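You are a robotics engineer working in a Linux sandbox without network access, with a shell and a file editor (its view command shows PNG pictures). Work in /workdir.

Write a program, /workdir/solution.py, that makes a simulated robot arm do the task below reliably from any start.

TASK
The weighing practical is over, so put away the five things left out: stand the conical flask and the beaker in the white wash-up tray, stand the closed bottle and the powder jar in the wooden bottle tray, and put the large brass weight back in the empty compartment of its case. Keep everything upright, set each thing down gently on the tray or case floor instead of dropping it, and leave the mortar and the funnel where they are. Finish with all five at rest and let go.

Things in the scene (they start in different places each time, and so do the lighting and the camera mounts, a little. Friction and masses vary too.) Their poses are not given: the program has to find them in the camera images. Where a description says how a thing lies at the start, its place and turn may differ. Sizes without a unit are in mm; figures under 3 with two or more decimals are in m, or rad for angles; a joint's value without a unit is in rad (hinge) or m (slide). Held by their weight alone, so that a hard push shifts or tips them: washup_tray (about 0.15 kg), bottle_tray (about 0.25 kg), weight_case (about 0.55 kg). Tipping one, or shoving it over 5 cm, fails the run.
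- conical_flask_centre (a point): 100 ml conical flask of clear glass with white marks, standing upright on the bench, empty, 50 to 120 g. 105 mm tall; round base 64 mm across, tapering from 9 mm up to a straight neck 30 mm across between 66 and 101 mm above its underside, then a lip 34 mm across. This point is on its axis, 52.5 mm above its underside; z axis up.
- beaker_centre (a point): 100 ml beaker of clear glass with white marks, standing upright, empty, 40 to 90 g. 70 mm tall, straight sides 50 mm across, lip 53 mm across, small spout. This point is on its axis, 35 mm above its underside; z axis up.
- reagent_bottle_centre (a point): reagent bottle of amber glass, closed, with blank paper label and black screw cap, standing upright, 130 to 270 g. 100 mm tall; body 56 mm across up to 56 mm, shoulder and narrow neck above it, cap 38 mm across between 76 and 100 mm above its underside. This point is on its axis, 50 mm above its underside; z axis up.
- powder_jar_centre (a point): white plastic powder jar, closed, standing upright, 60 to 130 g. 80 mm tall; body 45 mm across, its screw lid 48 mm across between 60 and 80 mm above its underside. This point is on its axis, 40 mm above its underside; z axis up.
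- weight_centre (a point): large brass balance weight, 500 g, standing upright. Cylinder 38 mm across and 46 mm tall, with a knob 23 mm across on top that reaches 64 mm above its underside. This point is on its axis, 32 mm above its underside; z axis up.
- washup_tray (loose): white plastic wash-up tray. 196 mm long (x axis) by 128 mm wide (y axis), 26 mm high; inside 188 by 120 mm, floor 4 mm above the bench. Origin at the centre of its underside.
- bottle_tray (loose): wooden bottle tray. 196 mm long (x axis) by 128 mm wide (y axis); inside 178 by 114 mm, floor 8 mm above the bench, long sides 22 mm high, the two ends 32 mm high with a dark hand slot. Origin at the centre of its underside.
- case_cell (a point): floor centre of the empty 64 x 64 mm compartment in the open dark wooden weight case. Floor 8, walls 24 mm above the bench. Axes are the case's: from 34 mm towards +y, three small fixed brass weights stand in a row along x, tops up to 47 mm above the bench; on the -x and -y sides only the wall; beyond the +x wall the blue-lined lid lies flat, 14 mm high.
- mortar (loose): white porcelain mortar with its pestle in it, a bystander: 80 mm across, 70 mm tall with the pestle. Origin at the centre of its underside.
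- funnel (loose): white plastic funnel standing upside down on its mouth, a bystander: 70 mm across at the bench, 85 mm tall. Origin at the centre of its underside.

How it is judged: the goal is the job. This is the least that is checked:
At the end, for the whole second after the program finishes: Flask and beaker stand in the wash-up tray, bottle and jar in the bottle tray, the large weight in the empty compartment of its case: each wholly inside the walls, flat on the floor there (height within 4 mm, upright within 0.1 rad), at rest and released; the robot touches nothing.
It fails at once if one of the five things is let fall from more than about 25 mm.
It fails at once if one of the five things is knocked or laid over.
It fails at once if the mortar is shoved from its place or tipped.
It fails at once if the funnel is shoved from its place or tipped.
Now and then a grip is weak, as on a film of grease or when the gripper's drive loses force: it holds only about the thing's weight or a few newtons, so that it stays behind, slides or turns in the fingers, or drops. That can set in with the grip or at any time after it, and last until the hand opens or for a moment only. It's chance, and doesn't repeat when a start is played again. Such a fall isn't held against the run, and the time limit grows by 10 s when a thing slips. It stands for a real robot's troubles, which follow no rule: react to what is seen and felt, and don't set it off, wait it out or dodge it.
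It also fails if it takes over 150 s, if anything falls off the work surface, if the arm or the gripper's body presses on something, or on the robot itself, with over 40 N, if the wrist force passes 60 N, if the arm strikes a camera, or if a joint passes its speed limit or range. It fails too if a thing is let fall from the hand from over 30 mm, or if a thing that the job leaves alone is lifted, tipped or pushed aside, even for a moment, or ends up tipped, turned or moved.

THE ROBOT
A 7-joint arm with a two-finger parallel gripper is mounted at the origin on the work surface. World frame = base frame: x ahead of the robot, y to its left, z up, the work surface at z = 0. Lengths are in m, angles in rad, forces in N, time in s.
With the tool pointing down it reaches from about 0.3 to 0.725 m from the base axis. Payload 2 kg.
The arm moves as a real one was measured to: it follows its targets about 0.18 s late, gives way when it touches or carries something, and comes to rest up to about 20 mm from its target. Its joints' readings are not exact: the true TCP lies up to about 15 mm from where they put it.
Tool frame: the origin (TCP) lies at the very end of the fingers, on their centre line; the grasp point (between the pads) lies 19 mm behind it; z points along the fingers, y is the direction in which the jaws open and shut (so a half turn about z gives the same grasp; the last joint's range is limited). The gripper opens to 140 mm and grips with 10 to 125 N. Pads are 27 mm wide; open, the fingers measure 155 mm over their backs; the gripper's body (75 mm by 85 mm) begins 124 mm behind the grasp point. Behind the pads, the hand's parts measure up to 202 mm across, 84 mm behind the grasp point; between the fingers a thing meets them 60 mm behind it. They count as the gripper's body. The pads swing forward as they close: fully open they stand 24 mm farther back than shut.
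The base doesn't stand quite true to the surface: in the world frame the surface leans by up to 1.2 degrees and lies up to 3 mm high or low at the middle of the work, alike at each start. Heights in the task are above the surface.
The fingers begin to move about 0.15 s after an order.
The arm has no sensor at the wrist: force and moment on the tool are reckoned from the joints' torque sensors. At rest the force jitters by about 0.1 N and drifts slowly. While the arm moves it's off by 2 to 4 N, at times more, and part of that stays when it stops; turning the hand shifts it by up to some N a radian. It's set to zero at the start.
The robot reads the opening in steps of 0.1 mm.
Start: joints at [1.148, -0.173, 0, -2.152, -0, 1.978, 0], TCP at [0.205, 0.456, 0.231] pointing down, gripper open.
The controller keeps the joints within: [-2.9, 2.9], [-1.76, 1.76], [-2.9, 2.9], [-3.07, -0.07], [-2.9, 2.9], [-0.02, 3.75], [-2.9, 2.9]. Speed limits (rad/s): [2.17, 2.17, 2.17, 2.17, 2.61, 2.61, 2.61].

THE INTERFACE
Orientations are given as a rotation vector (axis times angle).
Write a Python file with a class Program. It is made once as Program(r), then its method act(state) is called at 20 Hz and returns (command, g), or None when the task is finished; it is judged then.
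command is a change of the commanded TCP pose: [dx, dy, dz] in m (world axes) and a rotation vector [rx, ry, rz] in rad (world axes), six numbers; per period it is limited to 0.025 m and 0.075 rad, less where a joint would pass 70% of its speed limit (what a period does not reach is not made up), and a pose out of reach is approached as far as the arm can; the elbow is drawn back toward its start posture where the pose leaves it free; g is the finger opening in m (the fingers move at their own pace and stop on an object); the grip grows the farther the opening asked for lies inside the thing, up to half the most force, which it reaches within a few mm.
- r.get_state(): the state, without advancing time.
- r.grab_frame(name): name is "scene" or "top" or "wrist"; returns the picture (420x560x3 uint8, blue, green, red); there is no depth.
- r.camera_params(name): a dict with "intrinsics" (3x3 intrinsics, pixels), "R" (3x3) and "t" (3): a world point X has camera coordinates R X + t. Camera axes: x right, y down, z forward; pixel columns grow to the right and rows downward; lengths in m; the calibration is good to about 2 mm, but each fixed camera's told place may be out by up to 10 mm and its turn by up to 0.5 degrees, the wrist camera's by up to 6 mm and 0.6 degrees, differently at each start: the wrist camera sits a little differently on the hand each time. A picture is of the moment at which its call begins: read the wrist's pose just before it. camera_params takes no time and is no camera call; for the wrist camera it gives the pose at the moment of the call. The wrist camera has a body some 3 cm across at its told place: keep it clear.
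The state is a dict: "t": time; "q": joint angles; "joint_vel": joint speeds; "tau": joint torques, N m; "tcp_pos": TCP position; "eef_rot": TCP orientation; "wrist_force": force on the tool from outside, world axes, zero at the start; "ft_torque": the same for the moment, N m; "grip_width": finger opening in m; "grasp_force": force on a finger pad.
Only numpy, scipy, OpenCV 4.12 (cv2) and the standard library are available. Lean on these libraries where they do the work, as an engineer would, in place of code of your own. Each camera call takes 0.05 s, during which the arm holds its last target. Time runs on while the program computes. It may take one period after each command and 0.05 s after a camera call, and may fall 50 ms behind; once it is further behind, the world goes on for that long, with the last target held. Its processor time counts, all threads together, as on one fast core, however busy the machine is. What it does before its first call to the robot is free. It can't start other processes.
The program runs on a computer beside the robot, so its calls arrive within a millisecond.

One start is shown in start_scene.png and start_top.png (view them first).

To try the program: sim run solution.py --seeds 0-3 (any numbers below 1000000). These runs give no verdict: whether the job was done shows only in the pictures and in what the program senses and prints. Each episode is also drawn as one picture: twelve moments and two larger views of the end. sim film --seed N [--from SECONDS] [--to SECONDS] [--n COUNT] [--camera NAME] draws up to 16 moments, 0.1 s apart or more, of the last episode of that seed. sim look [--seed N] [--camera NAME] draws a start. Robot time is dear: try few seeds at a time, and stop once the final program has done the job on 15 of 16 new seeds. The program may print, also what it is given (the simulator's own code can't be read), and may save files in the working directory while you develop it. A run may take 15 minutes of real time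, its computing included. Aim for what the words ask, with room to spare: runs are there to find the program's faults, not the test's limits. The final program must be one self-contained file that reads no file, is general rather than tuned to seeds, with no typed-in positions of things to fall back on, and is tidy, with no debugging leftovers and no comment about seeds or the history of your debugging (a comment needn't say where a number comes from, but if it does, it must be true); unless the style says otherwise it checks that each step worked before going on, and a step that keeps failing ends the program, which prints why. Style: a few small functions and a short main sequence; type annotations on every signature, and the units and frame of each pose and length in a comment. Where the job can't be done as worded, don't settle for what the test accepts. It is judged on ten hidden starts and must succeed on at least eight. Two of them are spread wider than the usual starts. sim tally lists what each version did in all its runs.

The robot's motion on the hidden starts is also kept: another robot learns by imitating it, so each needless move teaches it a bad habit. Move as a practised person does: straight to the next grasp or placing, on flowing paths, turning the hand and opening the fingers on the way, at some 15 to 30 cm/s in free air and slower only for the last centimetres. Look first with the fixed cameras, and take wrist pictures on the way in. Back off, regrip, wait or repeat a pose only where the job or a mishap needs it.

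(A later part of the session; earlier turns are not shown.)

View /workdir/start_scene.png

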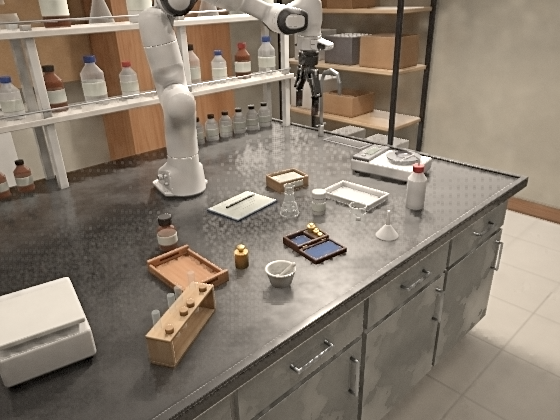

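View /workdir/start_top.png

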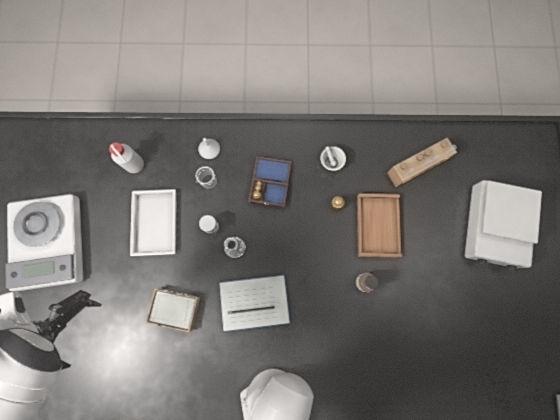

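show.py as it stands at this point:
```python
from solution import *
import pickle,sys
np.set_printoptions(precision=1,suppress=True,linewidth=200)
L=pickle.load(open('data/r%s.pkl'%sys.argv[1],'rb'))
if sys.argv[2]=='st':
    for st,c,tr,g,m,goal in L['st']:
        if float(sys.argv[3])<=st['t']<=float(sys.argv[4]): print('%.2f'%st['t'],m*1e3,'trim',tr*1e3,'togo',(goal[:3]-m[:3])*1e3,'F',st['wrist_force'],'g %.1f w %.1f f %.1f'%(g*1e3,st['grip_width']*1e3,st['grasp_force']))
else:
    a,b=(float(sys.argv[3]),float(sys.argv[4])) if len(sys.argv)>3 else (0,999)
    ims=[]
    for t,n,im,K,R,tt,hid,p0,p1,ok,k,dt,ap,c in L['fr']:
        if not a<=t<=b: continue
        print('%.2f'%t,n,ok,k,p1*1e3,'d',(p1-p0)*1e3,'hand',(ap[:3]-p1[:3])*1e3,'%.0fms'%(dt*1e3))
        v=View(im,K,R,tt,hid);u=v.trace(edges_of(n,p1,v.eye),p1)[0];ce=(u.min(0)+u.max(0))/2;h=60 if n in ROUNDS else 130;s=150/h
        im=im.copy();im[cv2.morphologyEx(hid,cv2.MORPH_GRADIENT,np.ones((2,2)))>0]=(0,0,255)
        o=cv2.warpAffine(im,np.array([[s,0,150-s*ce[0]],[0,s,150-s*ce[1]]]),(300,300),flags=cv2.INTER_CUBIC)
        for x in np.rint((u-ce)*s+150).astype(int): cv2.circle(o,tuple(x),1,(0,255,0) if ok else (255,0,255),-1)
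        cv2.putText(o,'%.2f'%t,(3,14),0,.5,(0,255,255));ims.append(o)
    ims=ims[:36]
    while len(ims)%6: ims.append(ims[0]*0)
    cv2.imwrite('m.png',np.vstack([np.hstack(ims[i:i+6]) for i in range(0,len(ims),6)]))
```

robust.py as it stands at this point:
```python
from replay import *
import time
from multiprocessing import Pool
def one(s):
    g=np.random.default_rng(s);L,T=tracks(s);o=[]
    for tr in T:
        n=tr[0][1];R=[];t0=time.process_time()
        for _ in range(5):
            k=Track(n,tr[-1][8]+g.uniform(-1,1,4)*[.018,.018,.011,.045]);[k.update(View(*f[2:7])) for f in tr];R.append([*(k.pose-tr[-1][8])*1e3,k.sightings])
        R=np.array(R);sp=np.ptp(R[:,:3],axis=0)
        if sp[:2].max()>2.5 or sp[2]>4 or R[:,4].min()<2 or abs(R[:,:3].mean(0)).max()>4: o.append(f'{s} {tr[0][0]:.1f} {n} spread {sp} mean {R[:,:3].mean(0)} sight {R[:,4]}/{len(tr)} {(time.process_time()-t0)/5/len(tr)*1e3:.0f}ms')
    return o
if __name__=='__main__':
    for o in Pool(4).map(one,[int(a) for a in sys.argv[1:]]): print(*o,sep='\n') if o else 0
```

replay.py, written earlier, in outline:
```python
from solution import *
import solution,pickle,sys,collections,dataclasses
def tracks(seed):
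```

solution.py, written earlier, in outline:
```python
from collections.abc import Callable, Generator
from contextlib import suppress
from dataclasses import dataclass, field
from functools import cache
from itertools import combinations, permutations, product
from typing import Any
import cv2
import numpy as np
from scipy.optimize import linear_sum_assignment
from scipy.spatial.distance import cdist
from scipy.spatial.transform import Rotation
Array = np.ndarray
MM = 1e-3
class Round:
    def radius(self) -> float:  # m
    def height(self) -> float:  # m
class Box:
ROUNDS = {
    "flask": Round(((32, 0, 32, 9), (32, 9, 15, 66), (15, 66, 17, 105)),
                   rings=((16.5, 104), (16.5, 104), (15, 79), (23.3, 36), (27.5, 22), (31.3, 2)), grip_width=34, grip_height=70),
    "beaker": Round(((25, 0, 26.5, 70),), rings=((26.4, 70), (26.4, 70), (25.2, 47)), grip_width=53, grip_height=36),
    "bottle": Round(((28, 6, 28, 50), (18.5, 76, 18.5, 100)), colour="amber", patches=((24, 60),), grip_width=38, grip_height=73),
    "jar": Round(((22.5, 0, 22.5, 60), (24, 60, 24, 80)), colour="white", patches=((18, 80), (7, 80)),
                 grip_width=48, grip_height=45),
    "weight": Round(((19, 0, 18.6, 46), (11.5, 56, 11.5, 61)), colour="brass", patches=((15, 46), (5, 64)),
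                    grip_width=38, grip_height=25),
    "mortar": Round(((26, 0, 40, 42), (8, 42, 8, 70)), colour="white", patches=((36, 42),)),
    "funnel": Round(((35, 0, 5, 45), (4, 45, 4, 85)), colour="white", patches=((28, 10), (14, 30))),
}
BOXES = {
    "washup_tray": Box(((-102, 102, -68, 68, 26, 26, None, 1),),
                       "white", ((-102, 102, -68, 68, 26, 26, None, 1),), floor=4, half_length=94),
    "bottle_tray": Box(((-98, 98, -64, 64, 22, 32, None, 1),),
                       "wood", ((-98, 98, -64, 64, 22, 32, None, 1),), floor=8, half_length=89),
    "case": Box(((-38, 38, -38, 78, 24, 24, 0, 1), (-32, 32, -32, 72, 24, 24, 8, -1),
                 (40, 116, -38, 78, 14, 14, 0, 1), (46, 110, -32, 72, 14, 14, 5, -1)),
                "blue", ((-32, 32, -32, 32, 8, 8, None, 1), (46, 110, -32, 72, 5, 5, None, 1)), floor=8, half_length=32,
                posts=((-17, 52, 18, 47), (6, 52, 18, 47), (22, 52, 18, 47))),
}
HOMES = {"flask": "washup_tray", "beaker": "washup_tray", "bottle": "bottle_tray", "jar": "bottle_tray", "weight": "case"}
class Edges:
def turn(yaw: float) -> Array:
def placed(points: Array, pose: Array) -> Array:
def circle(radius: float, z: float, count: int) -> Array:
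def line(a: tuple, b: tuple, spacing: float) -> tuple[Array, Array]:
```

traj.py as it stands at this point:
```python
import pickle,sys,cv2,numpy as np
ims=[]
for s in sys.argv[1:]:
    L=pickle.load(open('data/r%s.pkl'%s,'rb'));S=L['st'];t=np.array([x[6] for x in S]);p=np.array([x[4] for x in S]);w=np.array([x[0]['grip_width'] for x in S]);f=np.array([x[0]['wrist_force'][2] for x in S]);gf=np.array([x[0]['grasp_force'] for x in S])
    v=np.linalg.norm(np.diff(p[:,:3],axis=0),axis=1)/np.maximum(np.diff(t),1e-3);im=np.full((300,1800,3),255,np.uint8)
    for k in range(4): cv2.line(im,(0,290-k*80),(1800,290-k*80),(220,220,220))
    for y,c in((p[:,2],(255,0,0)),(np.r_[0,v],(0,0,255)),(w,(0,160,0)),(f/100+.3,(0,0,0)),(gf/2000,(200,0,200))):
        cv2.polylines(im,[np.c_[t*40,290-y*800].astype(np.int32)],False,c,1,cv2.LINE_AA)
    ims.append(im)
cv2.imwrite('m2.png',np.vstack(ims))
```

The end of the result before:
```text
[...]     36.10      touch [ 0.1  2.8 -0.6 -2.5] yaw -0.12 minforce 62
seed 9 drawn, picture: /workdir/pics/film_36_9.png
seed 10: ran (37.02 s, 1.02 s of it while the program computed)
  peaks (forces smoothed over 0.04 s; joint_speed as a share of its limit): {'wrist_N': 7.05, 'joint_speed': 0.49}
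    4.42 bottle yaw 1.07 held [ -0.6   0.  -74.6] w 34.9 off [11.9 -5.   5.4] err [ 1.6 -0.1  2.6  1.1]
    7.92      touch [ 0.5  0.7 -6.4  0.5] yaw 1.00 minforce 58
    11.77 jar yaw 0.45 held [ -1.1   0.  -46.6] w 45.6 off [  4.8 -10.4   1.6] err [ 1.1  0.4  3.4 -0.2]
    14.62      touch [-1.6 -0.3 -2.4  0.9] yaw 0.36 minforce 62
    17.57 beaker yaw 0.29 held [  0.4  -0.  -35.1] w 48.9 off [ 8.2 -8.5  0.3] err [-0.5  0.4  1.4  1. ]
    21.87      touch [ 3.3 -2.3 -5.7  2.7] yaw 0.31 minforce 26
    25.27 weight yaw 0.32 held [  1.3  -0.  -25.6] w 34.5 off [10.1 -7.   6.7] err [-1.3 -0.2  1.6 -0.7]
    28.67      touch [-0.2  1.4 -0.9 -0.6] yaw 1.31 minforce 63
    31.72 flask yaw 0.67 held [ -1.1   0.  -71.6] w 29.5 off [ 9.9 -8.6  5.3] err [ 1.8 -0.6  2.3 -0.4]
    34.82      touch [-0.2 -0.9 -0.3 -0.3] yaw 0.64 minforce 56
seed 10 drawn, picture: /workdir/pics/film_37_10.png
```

```bash
cd /workdir; cat > ends.py <<'E'
from solution import *
import pickle,sys
ims=[]
for s in sys.argv[1:]:
    L=pickle.load(open('data/r%s.pkl'%s,'rb'));row=[]
    for k in (-2,-1):
        v=View(*L['pics'][k][2:])
        for n in BOXES:
            c=v.project(L['layout'][n][:3]+[0,0,.035]);z=2.9 if n!='case' else 3.6
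            row.append(cv2.warpAffine(v.image,np.array([[z,0,150-z*c[0]],[0,z,115-z*c[1]]]),(300,230),flags=cv2.INTER_CUBIC))
    cv2.putText(row[0],s,(3,20),0,.7,(0,255,255),2);ims.append(np.hstack(row))
cv2.imwrite('m3.png',np.vstack(ims))
E
python3 ends.py 3 4 5 6 7 8 9 10; python3 traj.py 3 5 7 10; python3 show.py 5 st 22 23.1;python3 show.py 7 st 25.9 28.8|cut -c1-52,100-; python3 show.py 10 st 19.5 21.9 | cut -c1-52,100-; python3 show.py 5 fr 13 23; python3 replay.py 3 4 5 6 7 8 9 10 | tail -2; python3 robust.py 3 4 5 6 7 8 9 10
```

View /workdir/m3.png

View /workdir/m2.png

View /workdir/m.png

```text
13.12 washup_tray True 1 [ 407.  -395.2    9.4  149.4] d [-4.9 14.6  7.3 -2.3] hand [ 86.4 214.4 103.5] 11ms
13.38 washup_tray True 2 [ 405.9 -396.9   15.4  152.3] d [-1.1 -1.6  6.   2.9] hand [ 69.5 186.4 111.9] 12ms
13.62 washup_tray True 1 [ 411.6 -404.7    9.   151.6] d [ 5.7 -7.9 -6.4 -0.7] hand [ 25.6 139.7 115.1] 12ms
13.88 washup_tray True 2 [ 410.8 -407.     8.7  152.5] d [-0.7 -2.2 -0.3  0.8] hand [ -9.7  89.3 120.5] 12ms
14.12 washup_tray True 3 [ 410.1 -408.1    9.2  153.7] d [-0.7 -1.1  0.5  1.3] hand [-43.8  40.2 113.8] 12ms
14.38 washup_tray True 4 [ 410.  -408.9    9.5  154.4] d [-0.1 -0.8  0.3  0.7] hand [-52.6   9.4  99.9] 12ms
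17.43 weight True 1 [ 428.8 -221.6    3.1    0. ] d [-3.1 -1.7 -0.7  0. ] hand [-11.  -25.5 102.3] 8ms
17.68 weight True 2 [ 428.4 -221.     4.5    0. ] d [-0.4  0.6  1.4  0. ] hand [ -6.8  -8.3 102. ] 8ms
17.93 weight True 3 [ 428.4 -220.9    4.7    0.1] d [0.  0.1 0.2 0.1] hand [-6.7 -7.8 99.6] 8ms
18.18 weight True 4 [ 428.3 -220.6    4.9    0.1] d [-0.1  0.3  0.2  0. ] hand [-3.4 -4.1 97.3] 8ms
18.43 weight True 5 [ 428.2 -220.     5.1    0.1] d [-0.1  0.6  0.2 -0. ] hand [-2.9 -1.5 76.1] 4ms
21.57 case True 1 [580.  220.7  -0.1 -63.7] d [ 9.9  3.1 -6.   5.2] hand [-12.8 -10.2 101.7] 40ms
21.82 case True 2 [580.1 221.1  -0.6 -64. ] d [ 0.2  0.4 -0.6 -0.3] hand [ -7.3  -9.  105.3] 24ms
22.07 case True 3 [579.9 221.1  -0.8 -62.9] d [-0.2  0.  -0.1  1.1] hand [ -3.1  -5.4 102.1] 16ms
22.32 case True 4 [579.4 221.1  -0.7 -63. ] d [-0.5 -0.1  0.1 -0.1] hand [-1.  -1.6 93.7] 20ms
case scale +1.2% rms 0.7 | beaker scale -0.8% rms 1.0 | washup_tray scale +1.1% rms 1.7 | flask scale +0.3% rms 1.2 | bottle scale +0.8% rms 0.7 | bottle_tray scale +0.0% rms 2.5 | jar scale +0.3% rms 1.1 | weight scale +0.5% rms 0.7 | 
z bias {'beaker': -2.0, 'bottle': -0.1, 'bottle_tray': 1.9, 'case': -0.1, 'flask': -0.8, 'jar': 0.2, 'washup_tray': 1.1, 'weight': -0.3} rms 1.7 mean z 5.7
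4 9.7 bottle spread [1.3 0.2 5.8] mean [ 0.3 -0.  -1.5] sight [5. 5. 5. 5. 5.]/5 67ms
4 20.4 washup_tray spread [ 5.2  2.4 25.4] mean [-1.   0.5 -5.1] sight [5. 1. 5. 5. 5.]/5 162ms
4 26.9 case spread [ 7.1  0.4 12.2] mean [ 2.8 -0.2 -3.2] sight [3. 4. 4. 4. 3.]/4 183ms
4 33.9 bottle_tray spread [0.6 1.1 6.9] mean [-0.2  0.1  2.3] sight [3. 5. 2. 3. 5.]/5 177ms
5 21.6 case spread [ 5.8  1.  11.6] mean [-2.  -0.1  2.9] sight [4. 4. 4. 4. 4.]/4 183ms
5 26.8 bottle_tray spread [0.4 2.4 7.8] mean [-0.2  1.3  4.7] sight [2. 2. 3. 1. 3.]/4 176ms
6 28.7 bottle spread [1.  0.7 6.5] mean [-0.5  0.1  2.8] sight [5. 4. 5. 5. 5.]/5 65ms
7 2.0 weight spread [1.9 1.4 6.7] mean [ 0.2  0.1 -0.6] sight [6. 5. 5. 6. 5.]/10 67ms
7 10.0 bottle spread [1.6 0.9 7.2] mean [ 0.1  0.  -0.3] sight [6. 5. 6. 6. 6.]/6 65ms
8 13.9 bottle spread [1.1 0.3 4.3] mean [-0.  -0.1 -0.3] sight [3. 5. 5. 5. 5.]/5 64ms
8 31.5 bottle_tray spread [ 1.   1.4 12.2] mean [-0.2  0.1  0.6] sight [2. 2. 2. 2. 2.]/4 182ms
9 10.3 bottle spread [3.  1.4 6.5] mean [0.6 0.2 0. ] sight [5. 5. 5. 5. 5.]/5 65ms
9 13.5 bottle_tray spread [ 0.2  0.3 14.4] mean [-0.1 -0.1 -4.4] sight [4. 4. 4. 4. 4.]/4 175ms
9 27.4 case spread [ 5.5  2.6 11.5] mean [ 3.1  1.1 -6.3] sight [4. 4. 4. 4. 4.]/4 198ms
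Traceback (most recent call last):
  File "/workdir/show.py", line 6, in <module>
    for st,c,tr,g,m,goal in L['st']:
        ^^^^^^^^^^^^^^^^
ValueError: too many values to unpack (expected 6)
Traceback (most recent call last):
  File "/workdir/show.py", line 6, in <module>
    for st,c,tr,g,m,goal in L['st']:
        ^^^^^^^^^^^^^^^^
ValueError: too many values to unpack (expected 6)
Traceback (most recent call last):
  File "/workdir/show.py", line 6, in <module>
    for st,c,tr,g,m,goal in L['st']:
        ^^^^^^^^^^^^^^^^
ValueError: too many values to unpack (expected 6)
```

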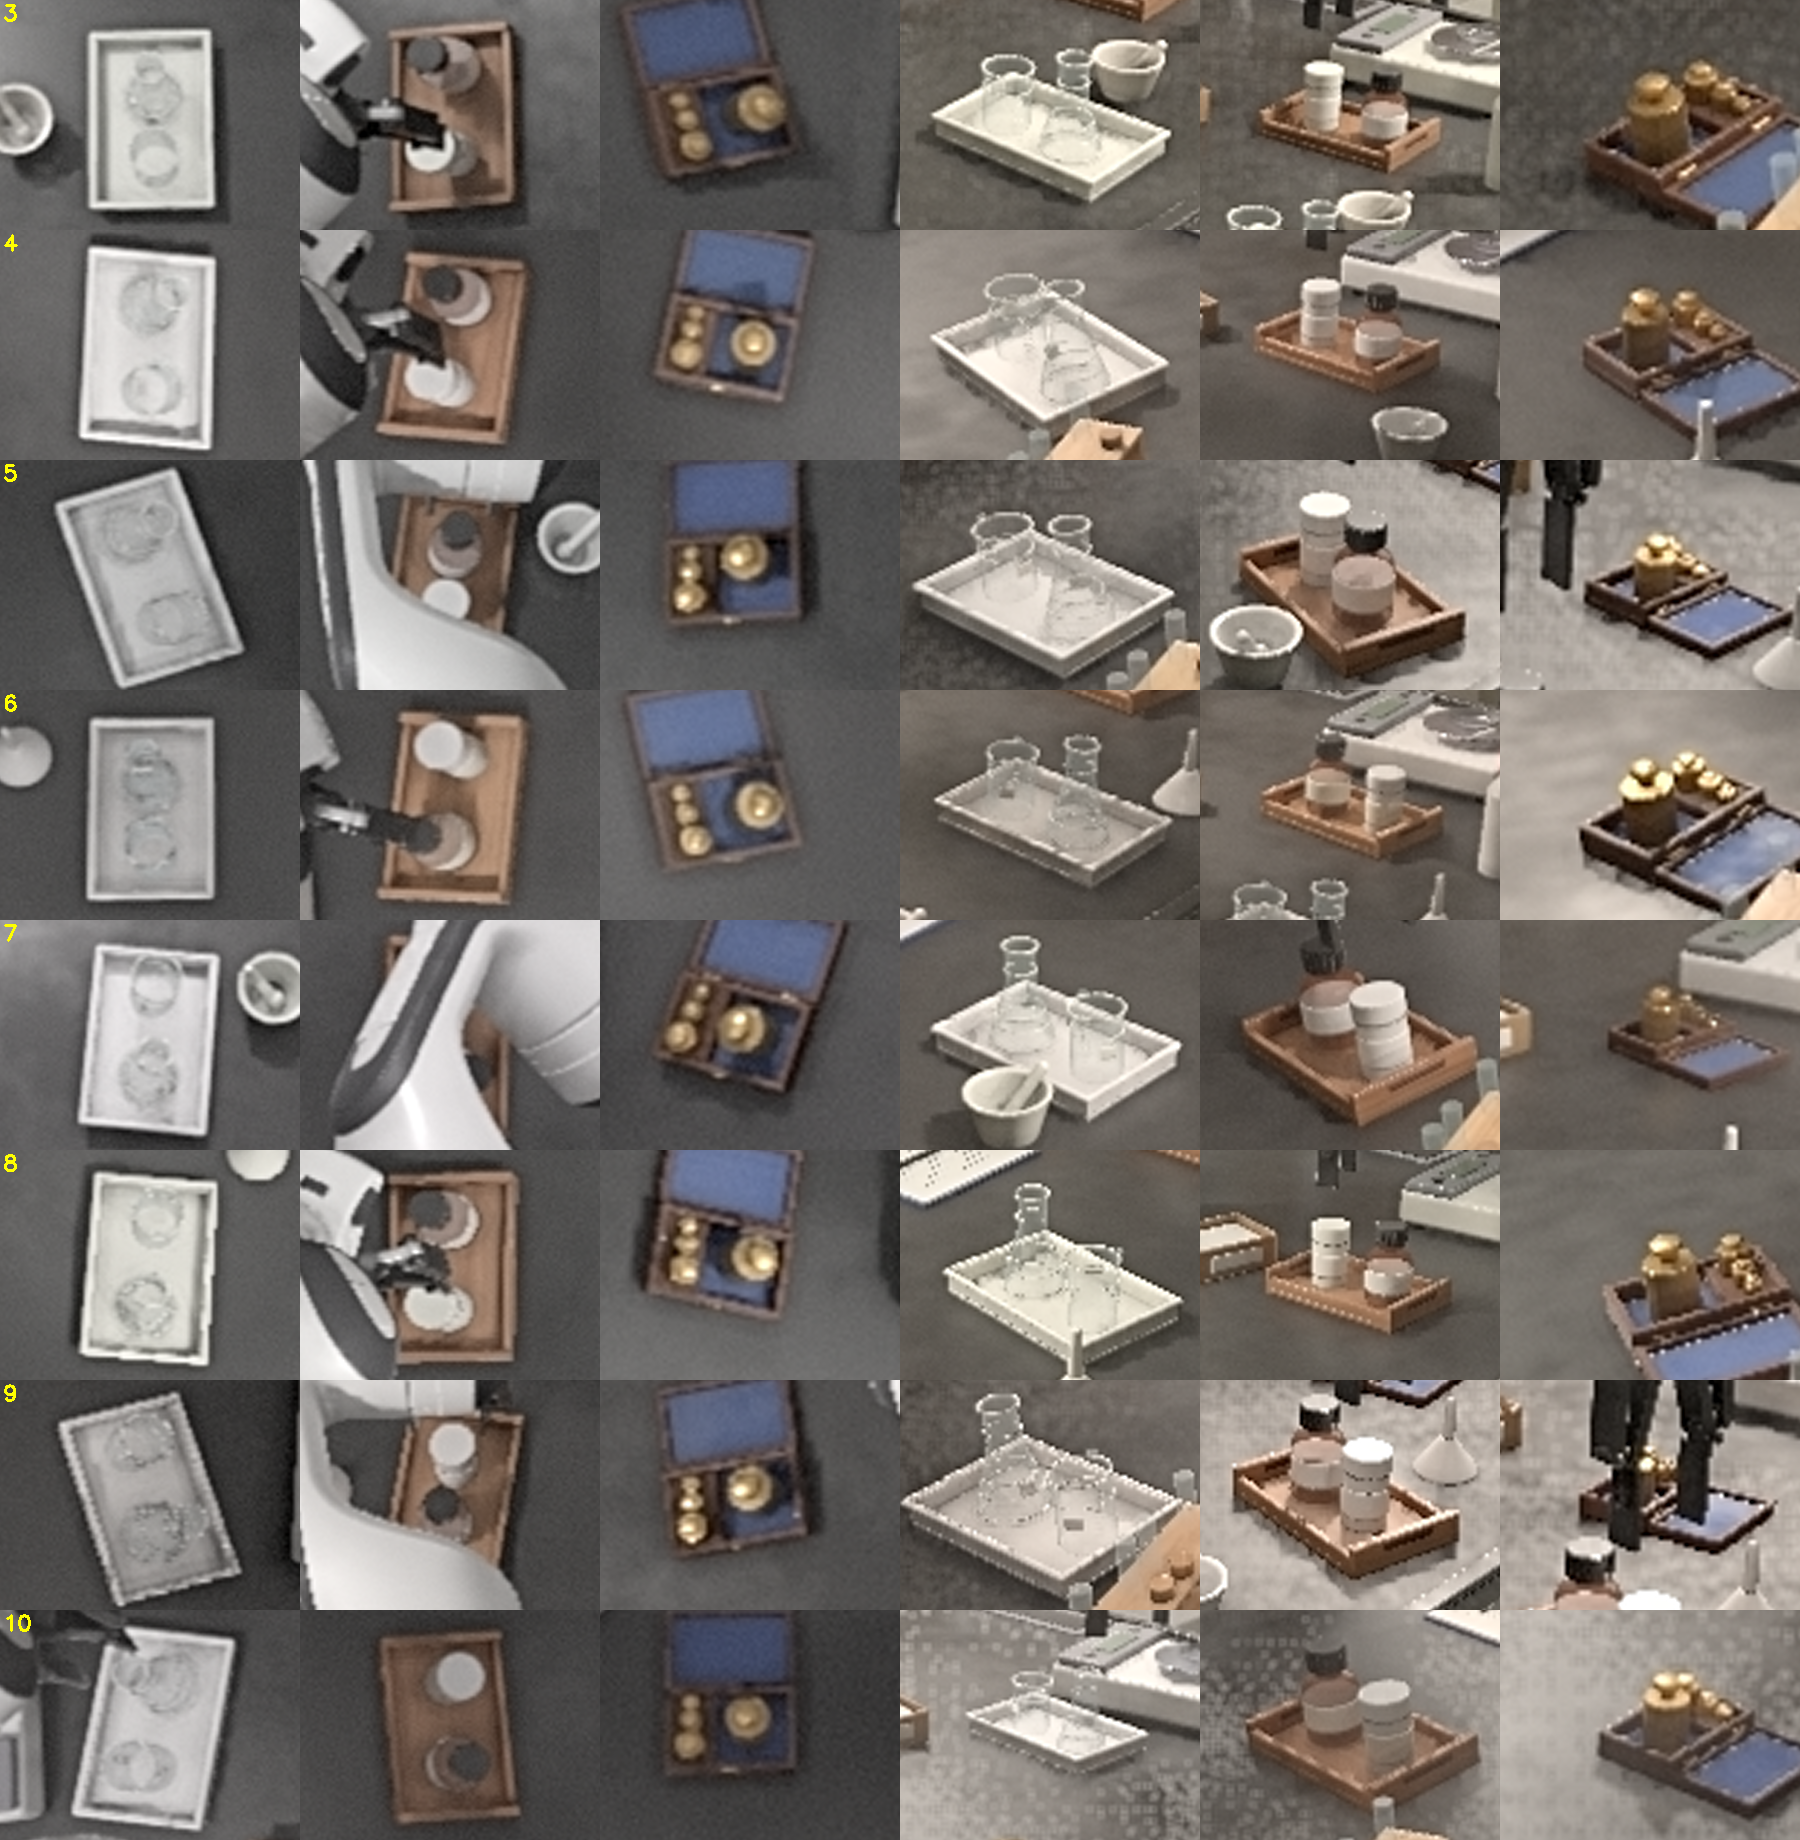

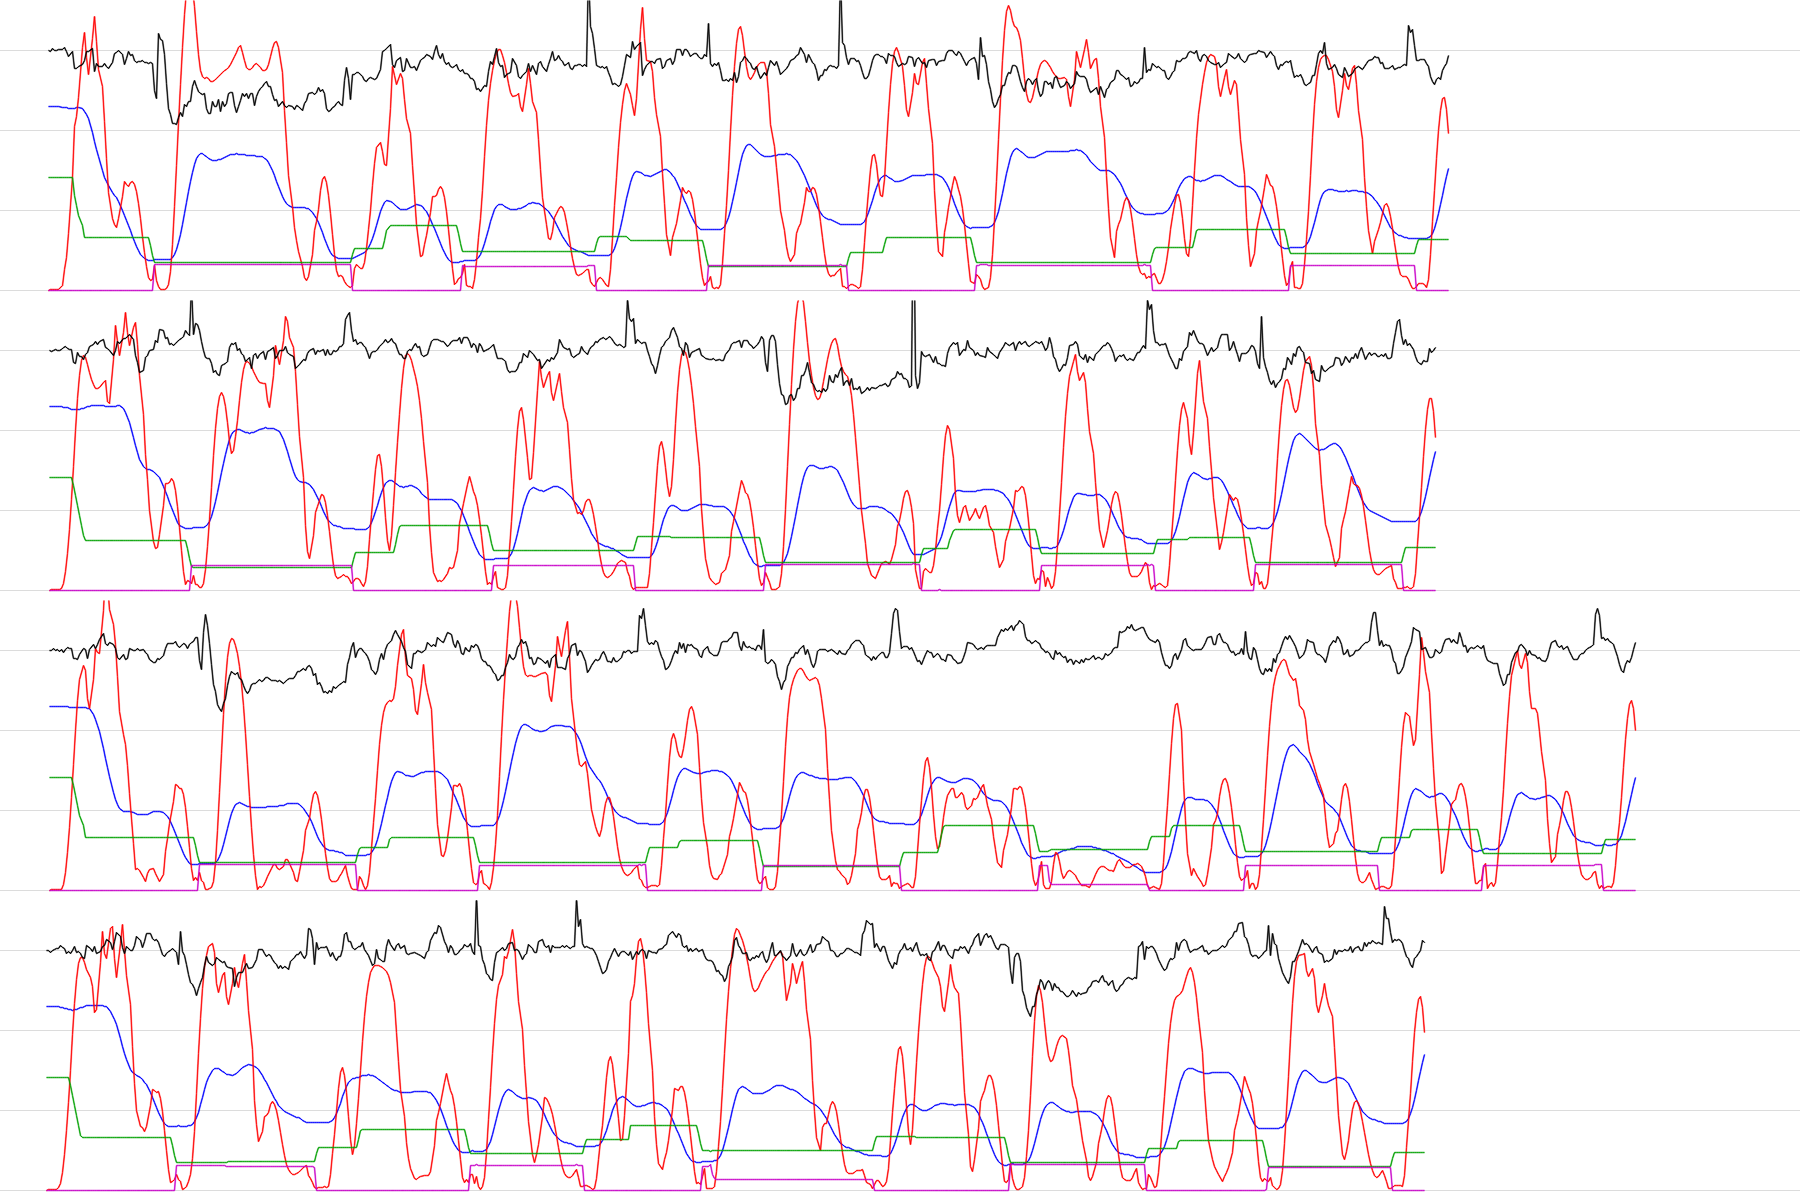

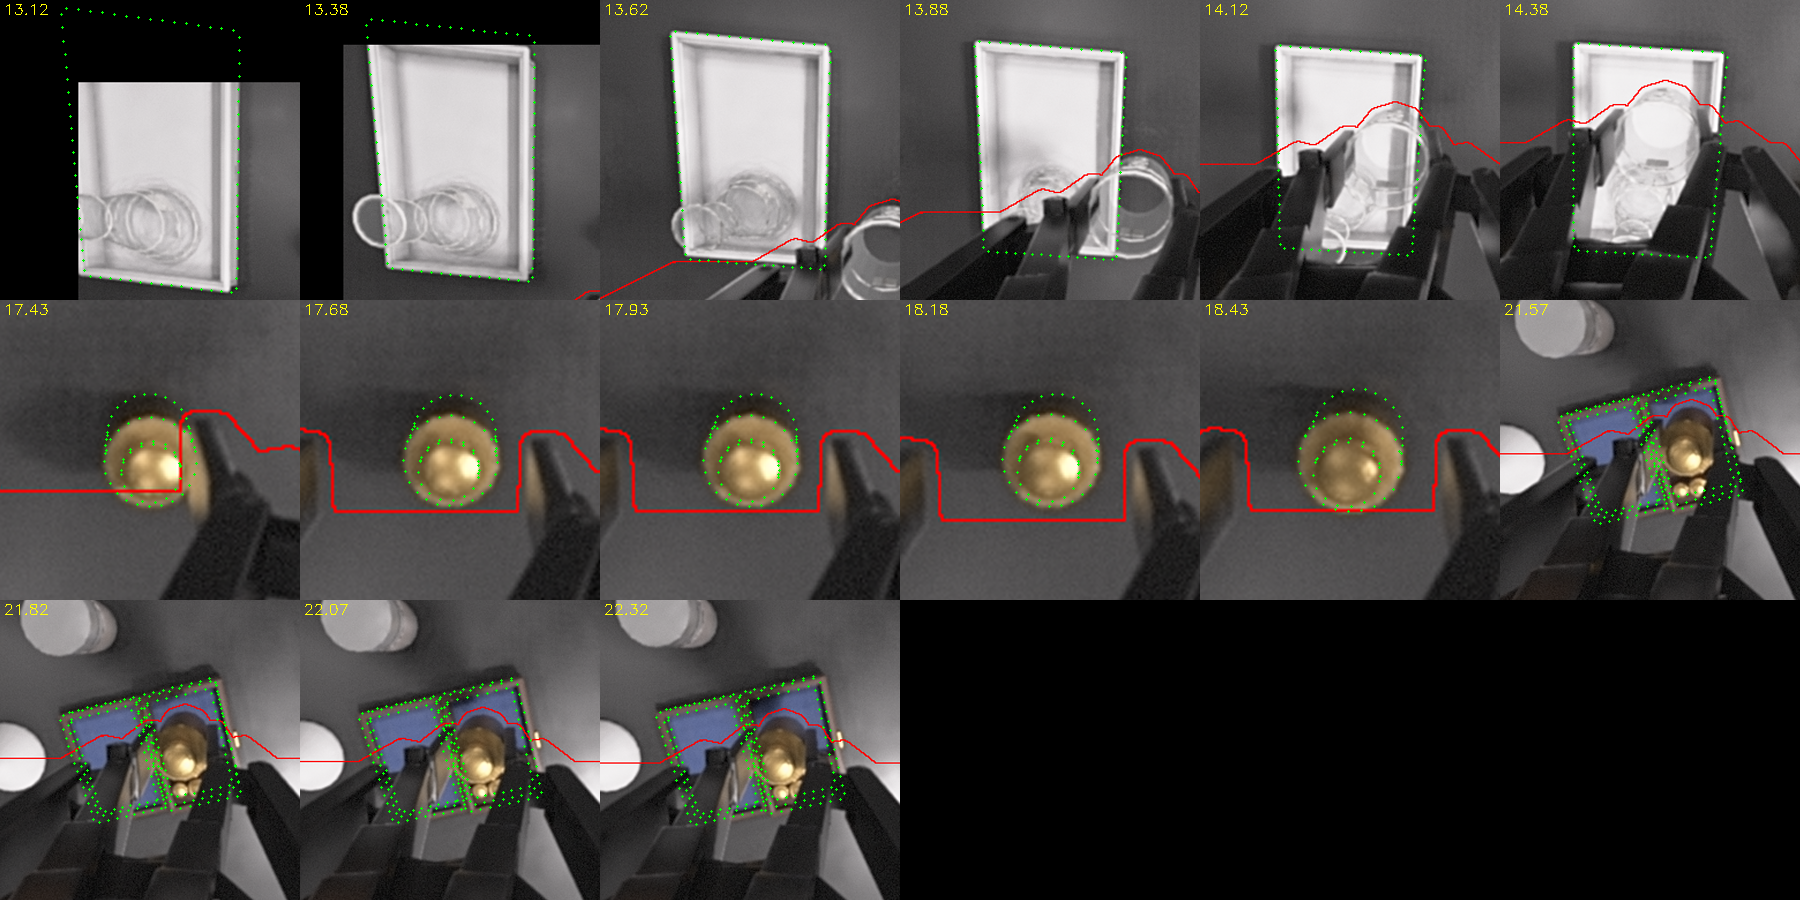

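```bash
cd /workdir; sed -i 's/for st,c,tr,g,m,goal in/for st,c,tr,g,m,goal,*_ in/' show.py; cat > dist.py <<'E'
from replay import *
seeds=list(range(3,11));D=[t for s in seeds for t in tracks(s)[1] if t[0][1] in('jar','flask','beaker','washup_tray')]
X=[];Y=[];pe=[]
for tr in D:
    n=tr[0][1];p=tr[-1][8];rows=[]
    for f in tr:
        if not f[9]: continue
        v=View(*f[2:7]);e=edges_of(n,p,v.eye);q,c,fo=fit_edges(v,e,f[8],f[8],np.diag([.02,.02,.02,.05])**2)
        u,nr=v.trace(e,q);off,st=edge_offsets(channels(v.image),u,nr,e.bright,1.5);m=v.shows(u)&(st>.3)
        u0,_=v.trace(e,p);r=((u+off[:,None]*nr-u0)*nr).sum(1)
        J=np.column_stack([((v.project(placed(e.points,p+d))-u0)*nr).sum(1)/1e-4 for d in np.eye(4)*1e-4])
        x=(u-v.K[:2,2])/v.K[0,0];r2=(x**2).sum(1);rad=(x*nr).sum(1)*v.K[0,0]
        size=np.zeros((len(u),4));size[:,['jar','flask','beaker','washup_tray'].index(n)]=np.sign(((u-u.mean(0))*nr).sum(1))
        rows.append(np.c_[J,rad*r2,rad,nr,size,r][m])
    A=np.vstack(rows);J=A[:,:4];B=A[:,4:];B=B-J@np.linalg.lstsq(J,B,rcond=1e-6)[0];X.append(B)
X=np.vstack(X);np.set_printoptions(precision=4)
for cols in ([4,5,6,7],[0,4,5,6,7],[0,1,4,5,6,7],range(8)):
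    w=np.linalg.lstsq(X[:,list(cols)],X[:,-1])[0];print(list(cols),w,np.std(X[:,list(cols)]@w-X[:,-1]))
np.set_printoptions(precision=1)
for s in seeds: print(s,[ (t[0][1][:4],round(1e3*np.hypot(*(t[-1][8]-t[0][7])[:2]))) for t in tracks(s)[1]])
E
python3 dist.py; python3 show.py 7 st 25.9 26.6|cut -c1-52,100-;python3 show.py 10 st 17.5 18.1|cut -c1-52,100-
```

```text
[4, 5, 6, 7] [-0.0254 -0.0571 -0.0548  1.2521] 1.037824595732018
[0, 4, 5, 6, 7] [-0.002  -0.0317 -0.0706 -0.0646  1.235 ] 1.0371043450103592
[0, 1, 4, 5, 6, 7] [-0.0021  0.0162  0.0123 -0.0115 -0.0413  1.2227] 1.026234745750678
[0, 1, 2, 3, 4, 5, 6, 7] [-0.002   0.0319  0.072   2.3038 -0.0081 -0.0018 -0.0599  1.1602] 1.0053943233311675
3 [('weig', 8), ('case', 12), ('beak', 5), ('wash', 4), ('flas', 0), ('wash', 1), ('bott', 5), ('bott', 9), ('jar', 2), ('bott', 2)]
4 [('beak', 17), ('wash', 14), ('bott', 5), ('bott', 5), ('flas', 3), ('wash', 2), ('weig', 8), ('case', 4), ('jar', 3), ('bott', 3)]
5 [('flas', 13), ('wash', 11), ('beak', 2), ('wash', 2), ('weig', 4), ('case', 10), ('jar', 6), ('bott', 2), ('bott', 1), ('bott', 4)]
6 [('flas', 16), ('wash', 10), ('beak', 4), ('wash', 3), ('weig', 2), ('case', 14), ('jar', 2), ('bott', 7), ('bott', 3), ('bott', 1)]
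7 [('weig', 11), ('case', 8), ('bott', 2), ('bott', 16), ('flas', 3), ('wash', 5), ('beak', 3), ('beak', 2), ('wash', 3), ('jar', 7), ('bott', 4)]
8 [('flas', 8), ('wash', 4), ('beak', 2), ('wash', 2), ('bott', 4), ('bott', 9), ('weig', 4), ('case', 7), ('jar', 2), ('bott', 4)]
9 [('flas', 9), ('wash', 16), ('bott', 1), ('bott', 9), ('beak', 7), ('wash', 5), ('weig', 3), ('case', 1), ('jar', 6), ('bott', 3)]
10 [('bott', 13), ('bott', 13), ('jar', 3), ('bott', 3), ('beak', 2), ('wash', 5), ('weig', 0), ('case', 2), ('flas', 1), ('wash', 3)]
25.93 [ 530.2   51.1   40.1 -349.1    6.     2.4] tr 2.8 -1.9 -0.9] F [-1.4 -3.8  0.9] g 39.0 w 58.6 f 0.0
25.98 [ 531.    51.2   40.8 -349.4    6.1    0.8] tr 169.8 -137.3   65.1] F [-2.3 -3.7  0.9] g 39.0 w 48.7 f 62.2
26.02 [ 532.4   51.4   41.8 -349.6    6.3   -1.9] tr 168.4 -137.4   64.1] F [-1.1 -3.6  0.2] g 39.0 w 48.7 f 61.9
26.07 [ 532.7   51.3   42.  -349.7    6.2   -2.3] tr 168.1 -137.4   63.9] F [-1.6 -3.6  0. ] g 39.0 w 48.7 f 61.9
26.12 [ 532.7   51.3   41.9 -349.8    6.    -2.2] tr 168.2 -137.3   64. ] F [-1.9 -4.  -0.3] g 39.0 w 48.7 f 61.9
26.18 [ 532.7   51.1   41.9 -350.     5.8   -2.2] tr 168.1 -137.2   64. ] F [-2.1 -3.8 -0.2] g 39.0 w 48.2 f 60.3
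26.23 [ 532.7   51.    41.9 -350.1    5.6   -2.3] tr-1.7  0.2 13.6] F [-2.2 -3.6 -0.5] g 39.0 w 49.8 f 21.6
26.27 [ 533.1   51.    42.2 -350.2    5.6   -3. ] tr-2.1  0.2 13.3] F [-2.8 -3.7 -1. ] g 39.0 w 50.2 f 14.2
26.32 [ 534.4   51.    43.1 -350.3    5.6   -5.3] tr-3.4  0.2 12.4] F [-2.4 -3.3 -1.1] g 39.0 w 50.2 f 13.3
26.38 [ 536.3   51.1   44.6 -350.4    5.7   -8.7] tr-5.3  0.1 10.9] F [-1.9 -3.3 -0.1] g 39.0 w 50.2 f 13.2
26.43 [ 538.    51.2   46.1 -350.4    5.8  -12.1] tr-7.   0.   9.4] F [-1.7 -3.4 -0.6] g 39.0 w 50.2 f 13.2
26.48 [ 539.2   51.3   47.3 -350.3    5.9  -14.8] tr-8.2 -0.1  8.2] F [-1.5 -3.3 -0.3] g 39.0 w 50.2 f 13.2
26.52 [ 539.9   51.5   48.2 -350.2    5.9  -16.6] tr-8.9 -0.3  7.3] F [-1.3 -3.2 -0.6] g 39.0 w 50.2 f 13.2
26.57 [ 539.8   51.7   48.9 -350.1    5.7  -16.6] tr -8.8  -0.5 -28.1] F [-0.9 -3.1 -1. ] g 39.0 w 50.2 f 13.2
17.52 [495.4 -88.8  34.9 286.3   1.1   2.4] trim [  0.6 -1. ] F [-0.3  0.9 -0.1] g 39.0 w 58.6 f 0.0
17.57 [496.  -89.   35.4 286.5   0.3   0.8] trim [    560.3   67.4] F [-0.5  1.2  0. ] g 39.0 w 48.9 f 59.5
17.62 [497.  -89.3  36.2 286.4  -0.3  -1.4] trim [    560.5   66.6] F [ 0.2  0.9 -0.7] g 39.0 w 48.9 f 58.8
17.67 [497.1 -89.4  36.2 286.3  -0.5  -1.5] trim [    560.6   66.6] F [-0.2  1.  -1.1] g 39.0 w 48.9 f 58.9
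17.72 [497.  -89.5  36.2 286.2  -0.7  -1.5] trim [    560.7   66.6] F [-0.3  1.1 -1.3] g 39.0 w 48.9 f 58.9
17.77 [497.  -89.6  36.2 286.1  -0.9  -1.4] trim [    560.8   66.6] F [-0.3  1.3 -1.3] g 39.0 w 48.3 f 64.8
17.82 [497.  -89.6  36.2 286.   -1.   -1.3] trim [    560.8   66.6] F [-0.3  1.1 -1.4] g 39.0 w 49.2 f 38.9
17.87 [497.2 -89.7  36.3 286.1  -1.2  -1.7] trim [    560.9   66.5] F [-0.6  1.2 -1.9] g 39.0 w 49.6 f 27.9
17.92 [498.  -89.7  37.2 286.5  -1.8  -3.4] trim [    560.9   65.6] F [-0.6  0.3 -2.7] g 39.0 w 49.7 f 26.6
17.97 [499.5 -89.6  39.4 287.3  -2.8  -7. ] trim [    560.8   63.4] F [-0.6 -0.2 -2.6] g 39.0 w 49.7 f 26.4
18.02 [500.6 -88.8  43.5 288.   -3.9  -8.6] trim [    560.    59.3] F [-0.6  0.  -3.1] g 39.0 w 49.7 f 26.4
18.07 [501.  -87.3  49.6 288.6  -5.2  -8. ] trim [    558.5   53.2] F [-0.4  0.1 -3.1] g 39.0 w 49.7 f 26.4
```

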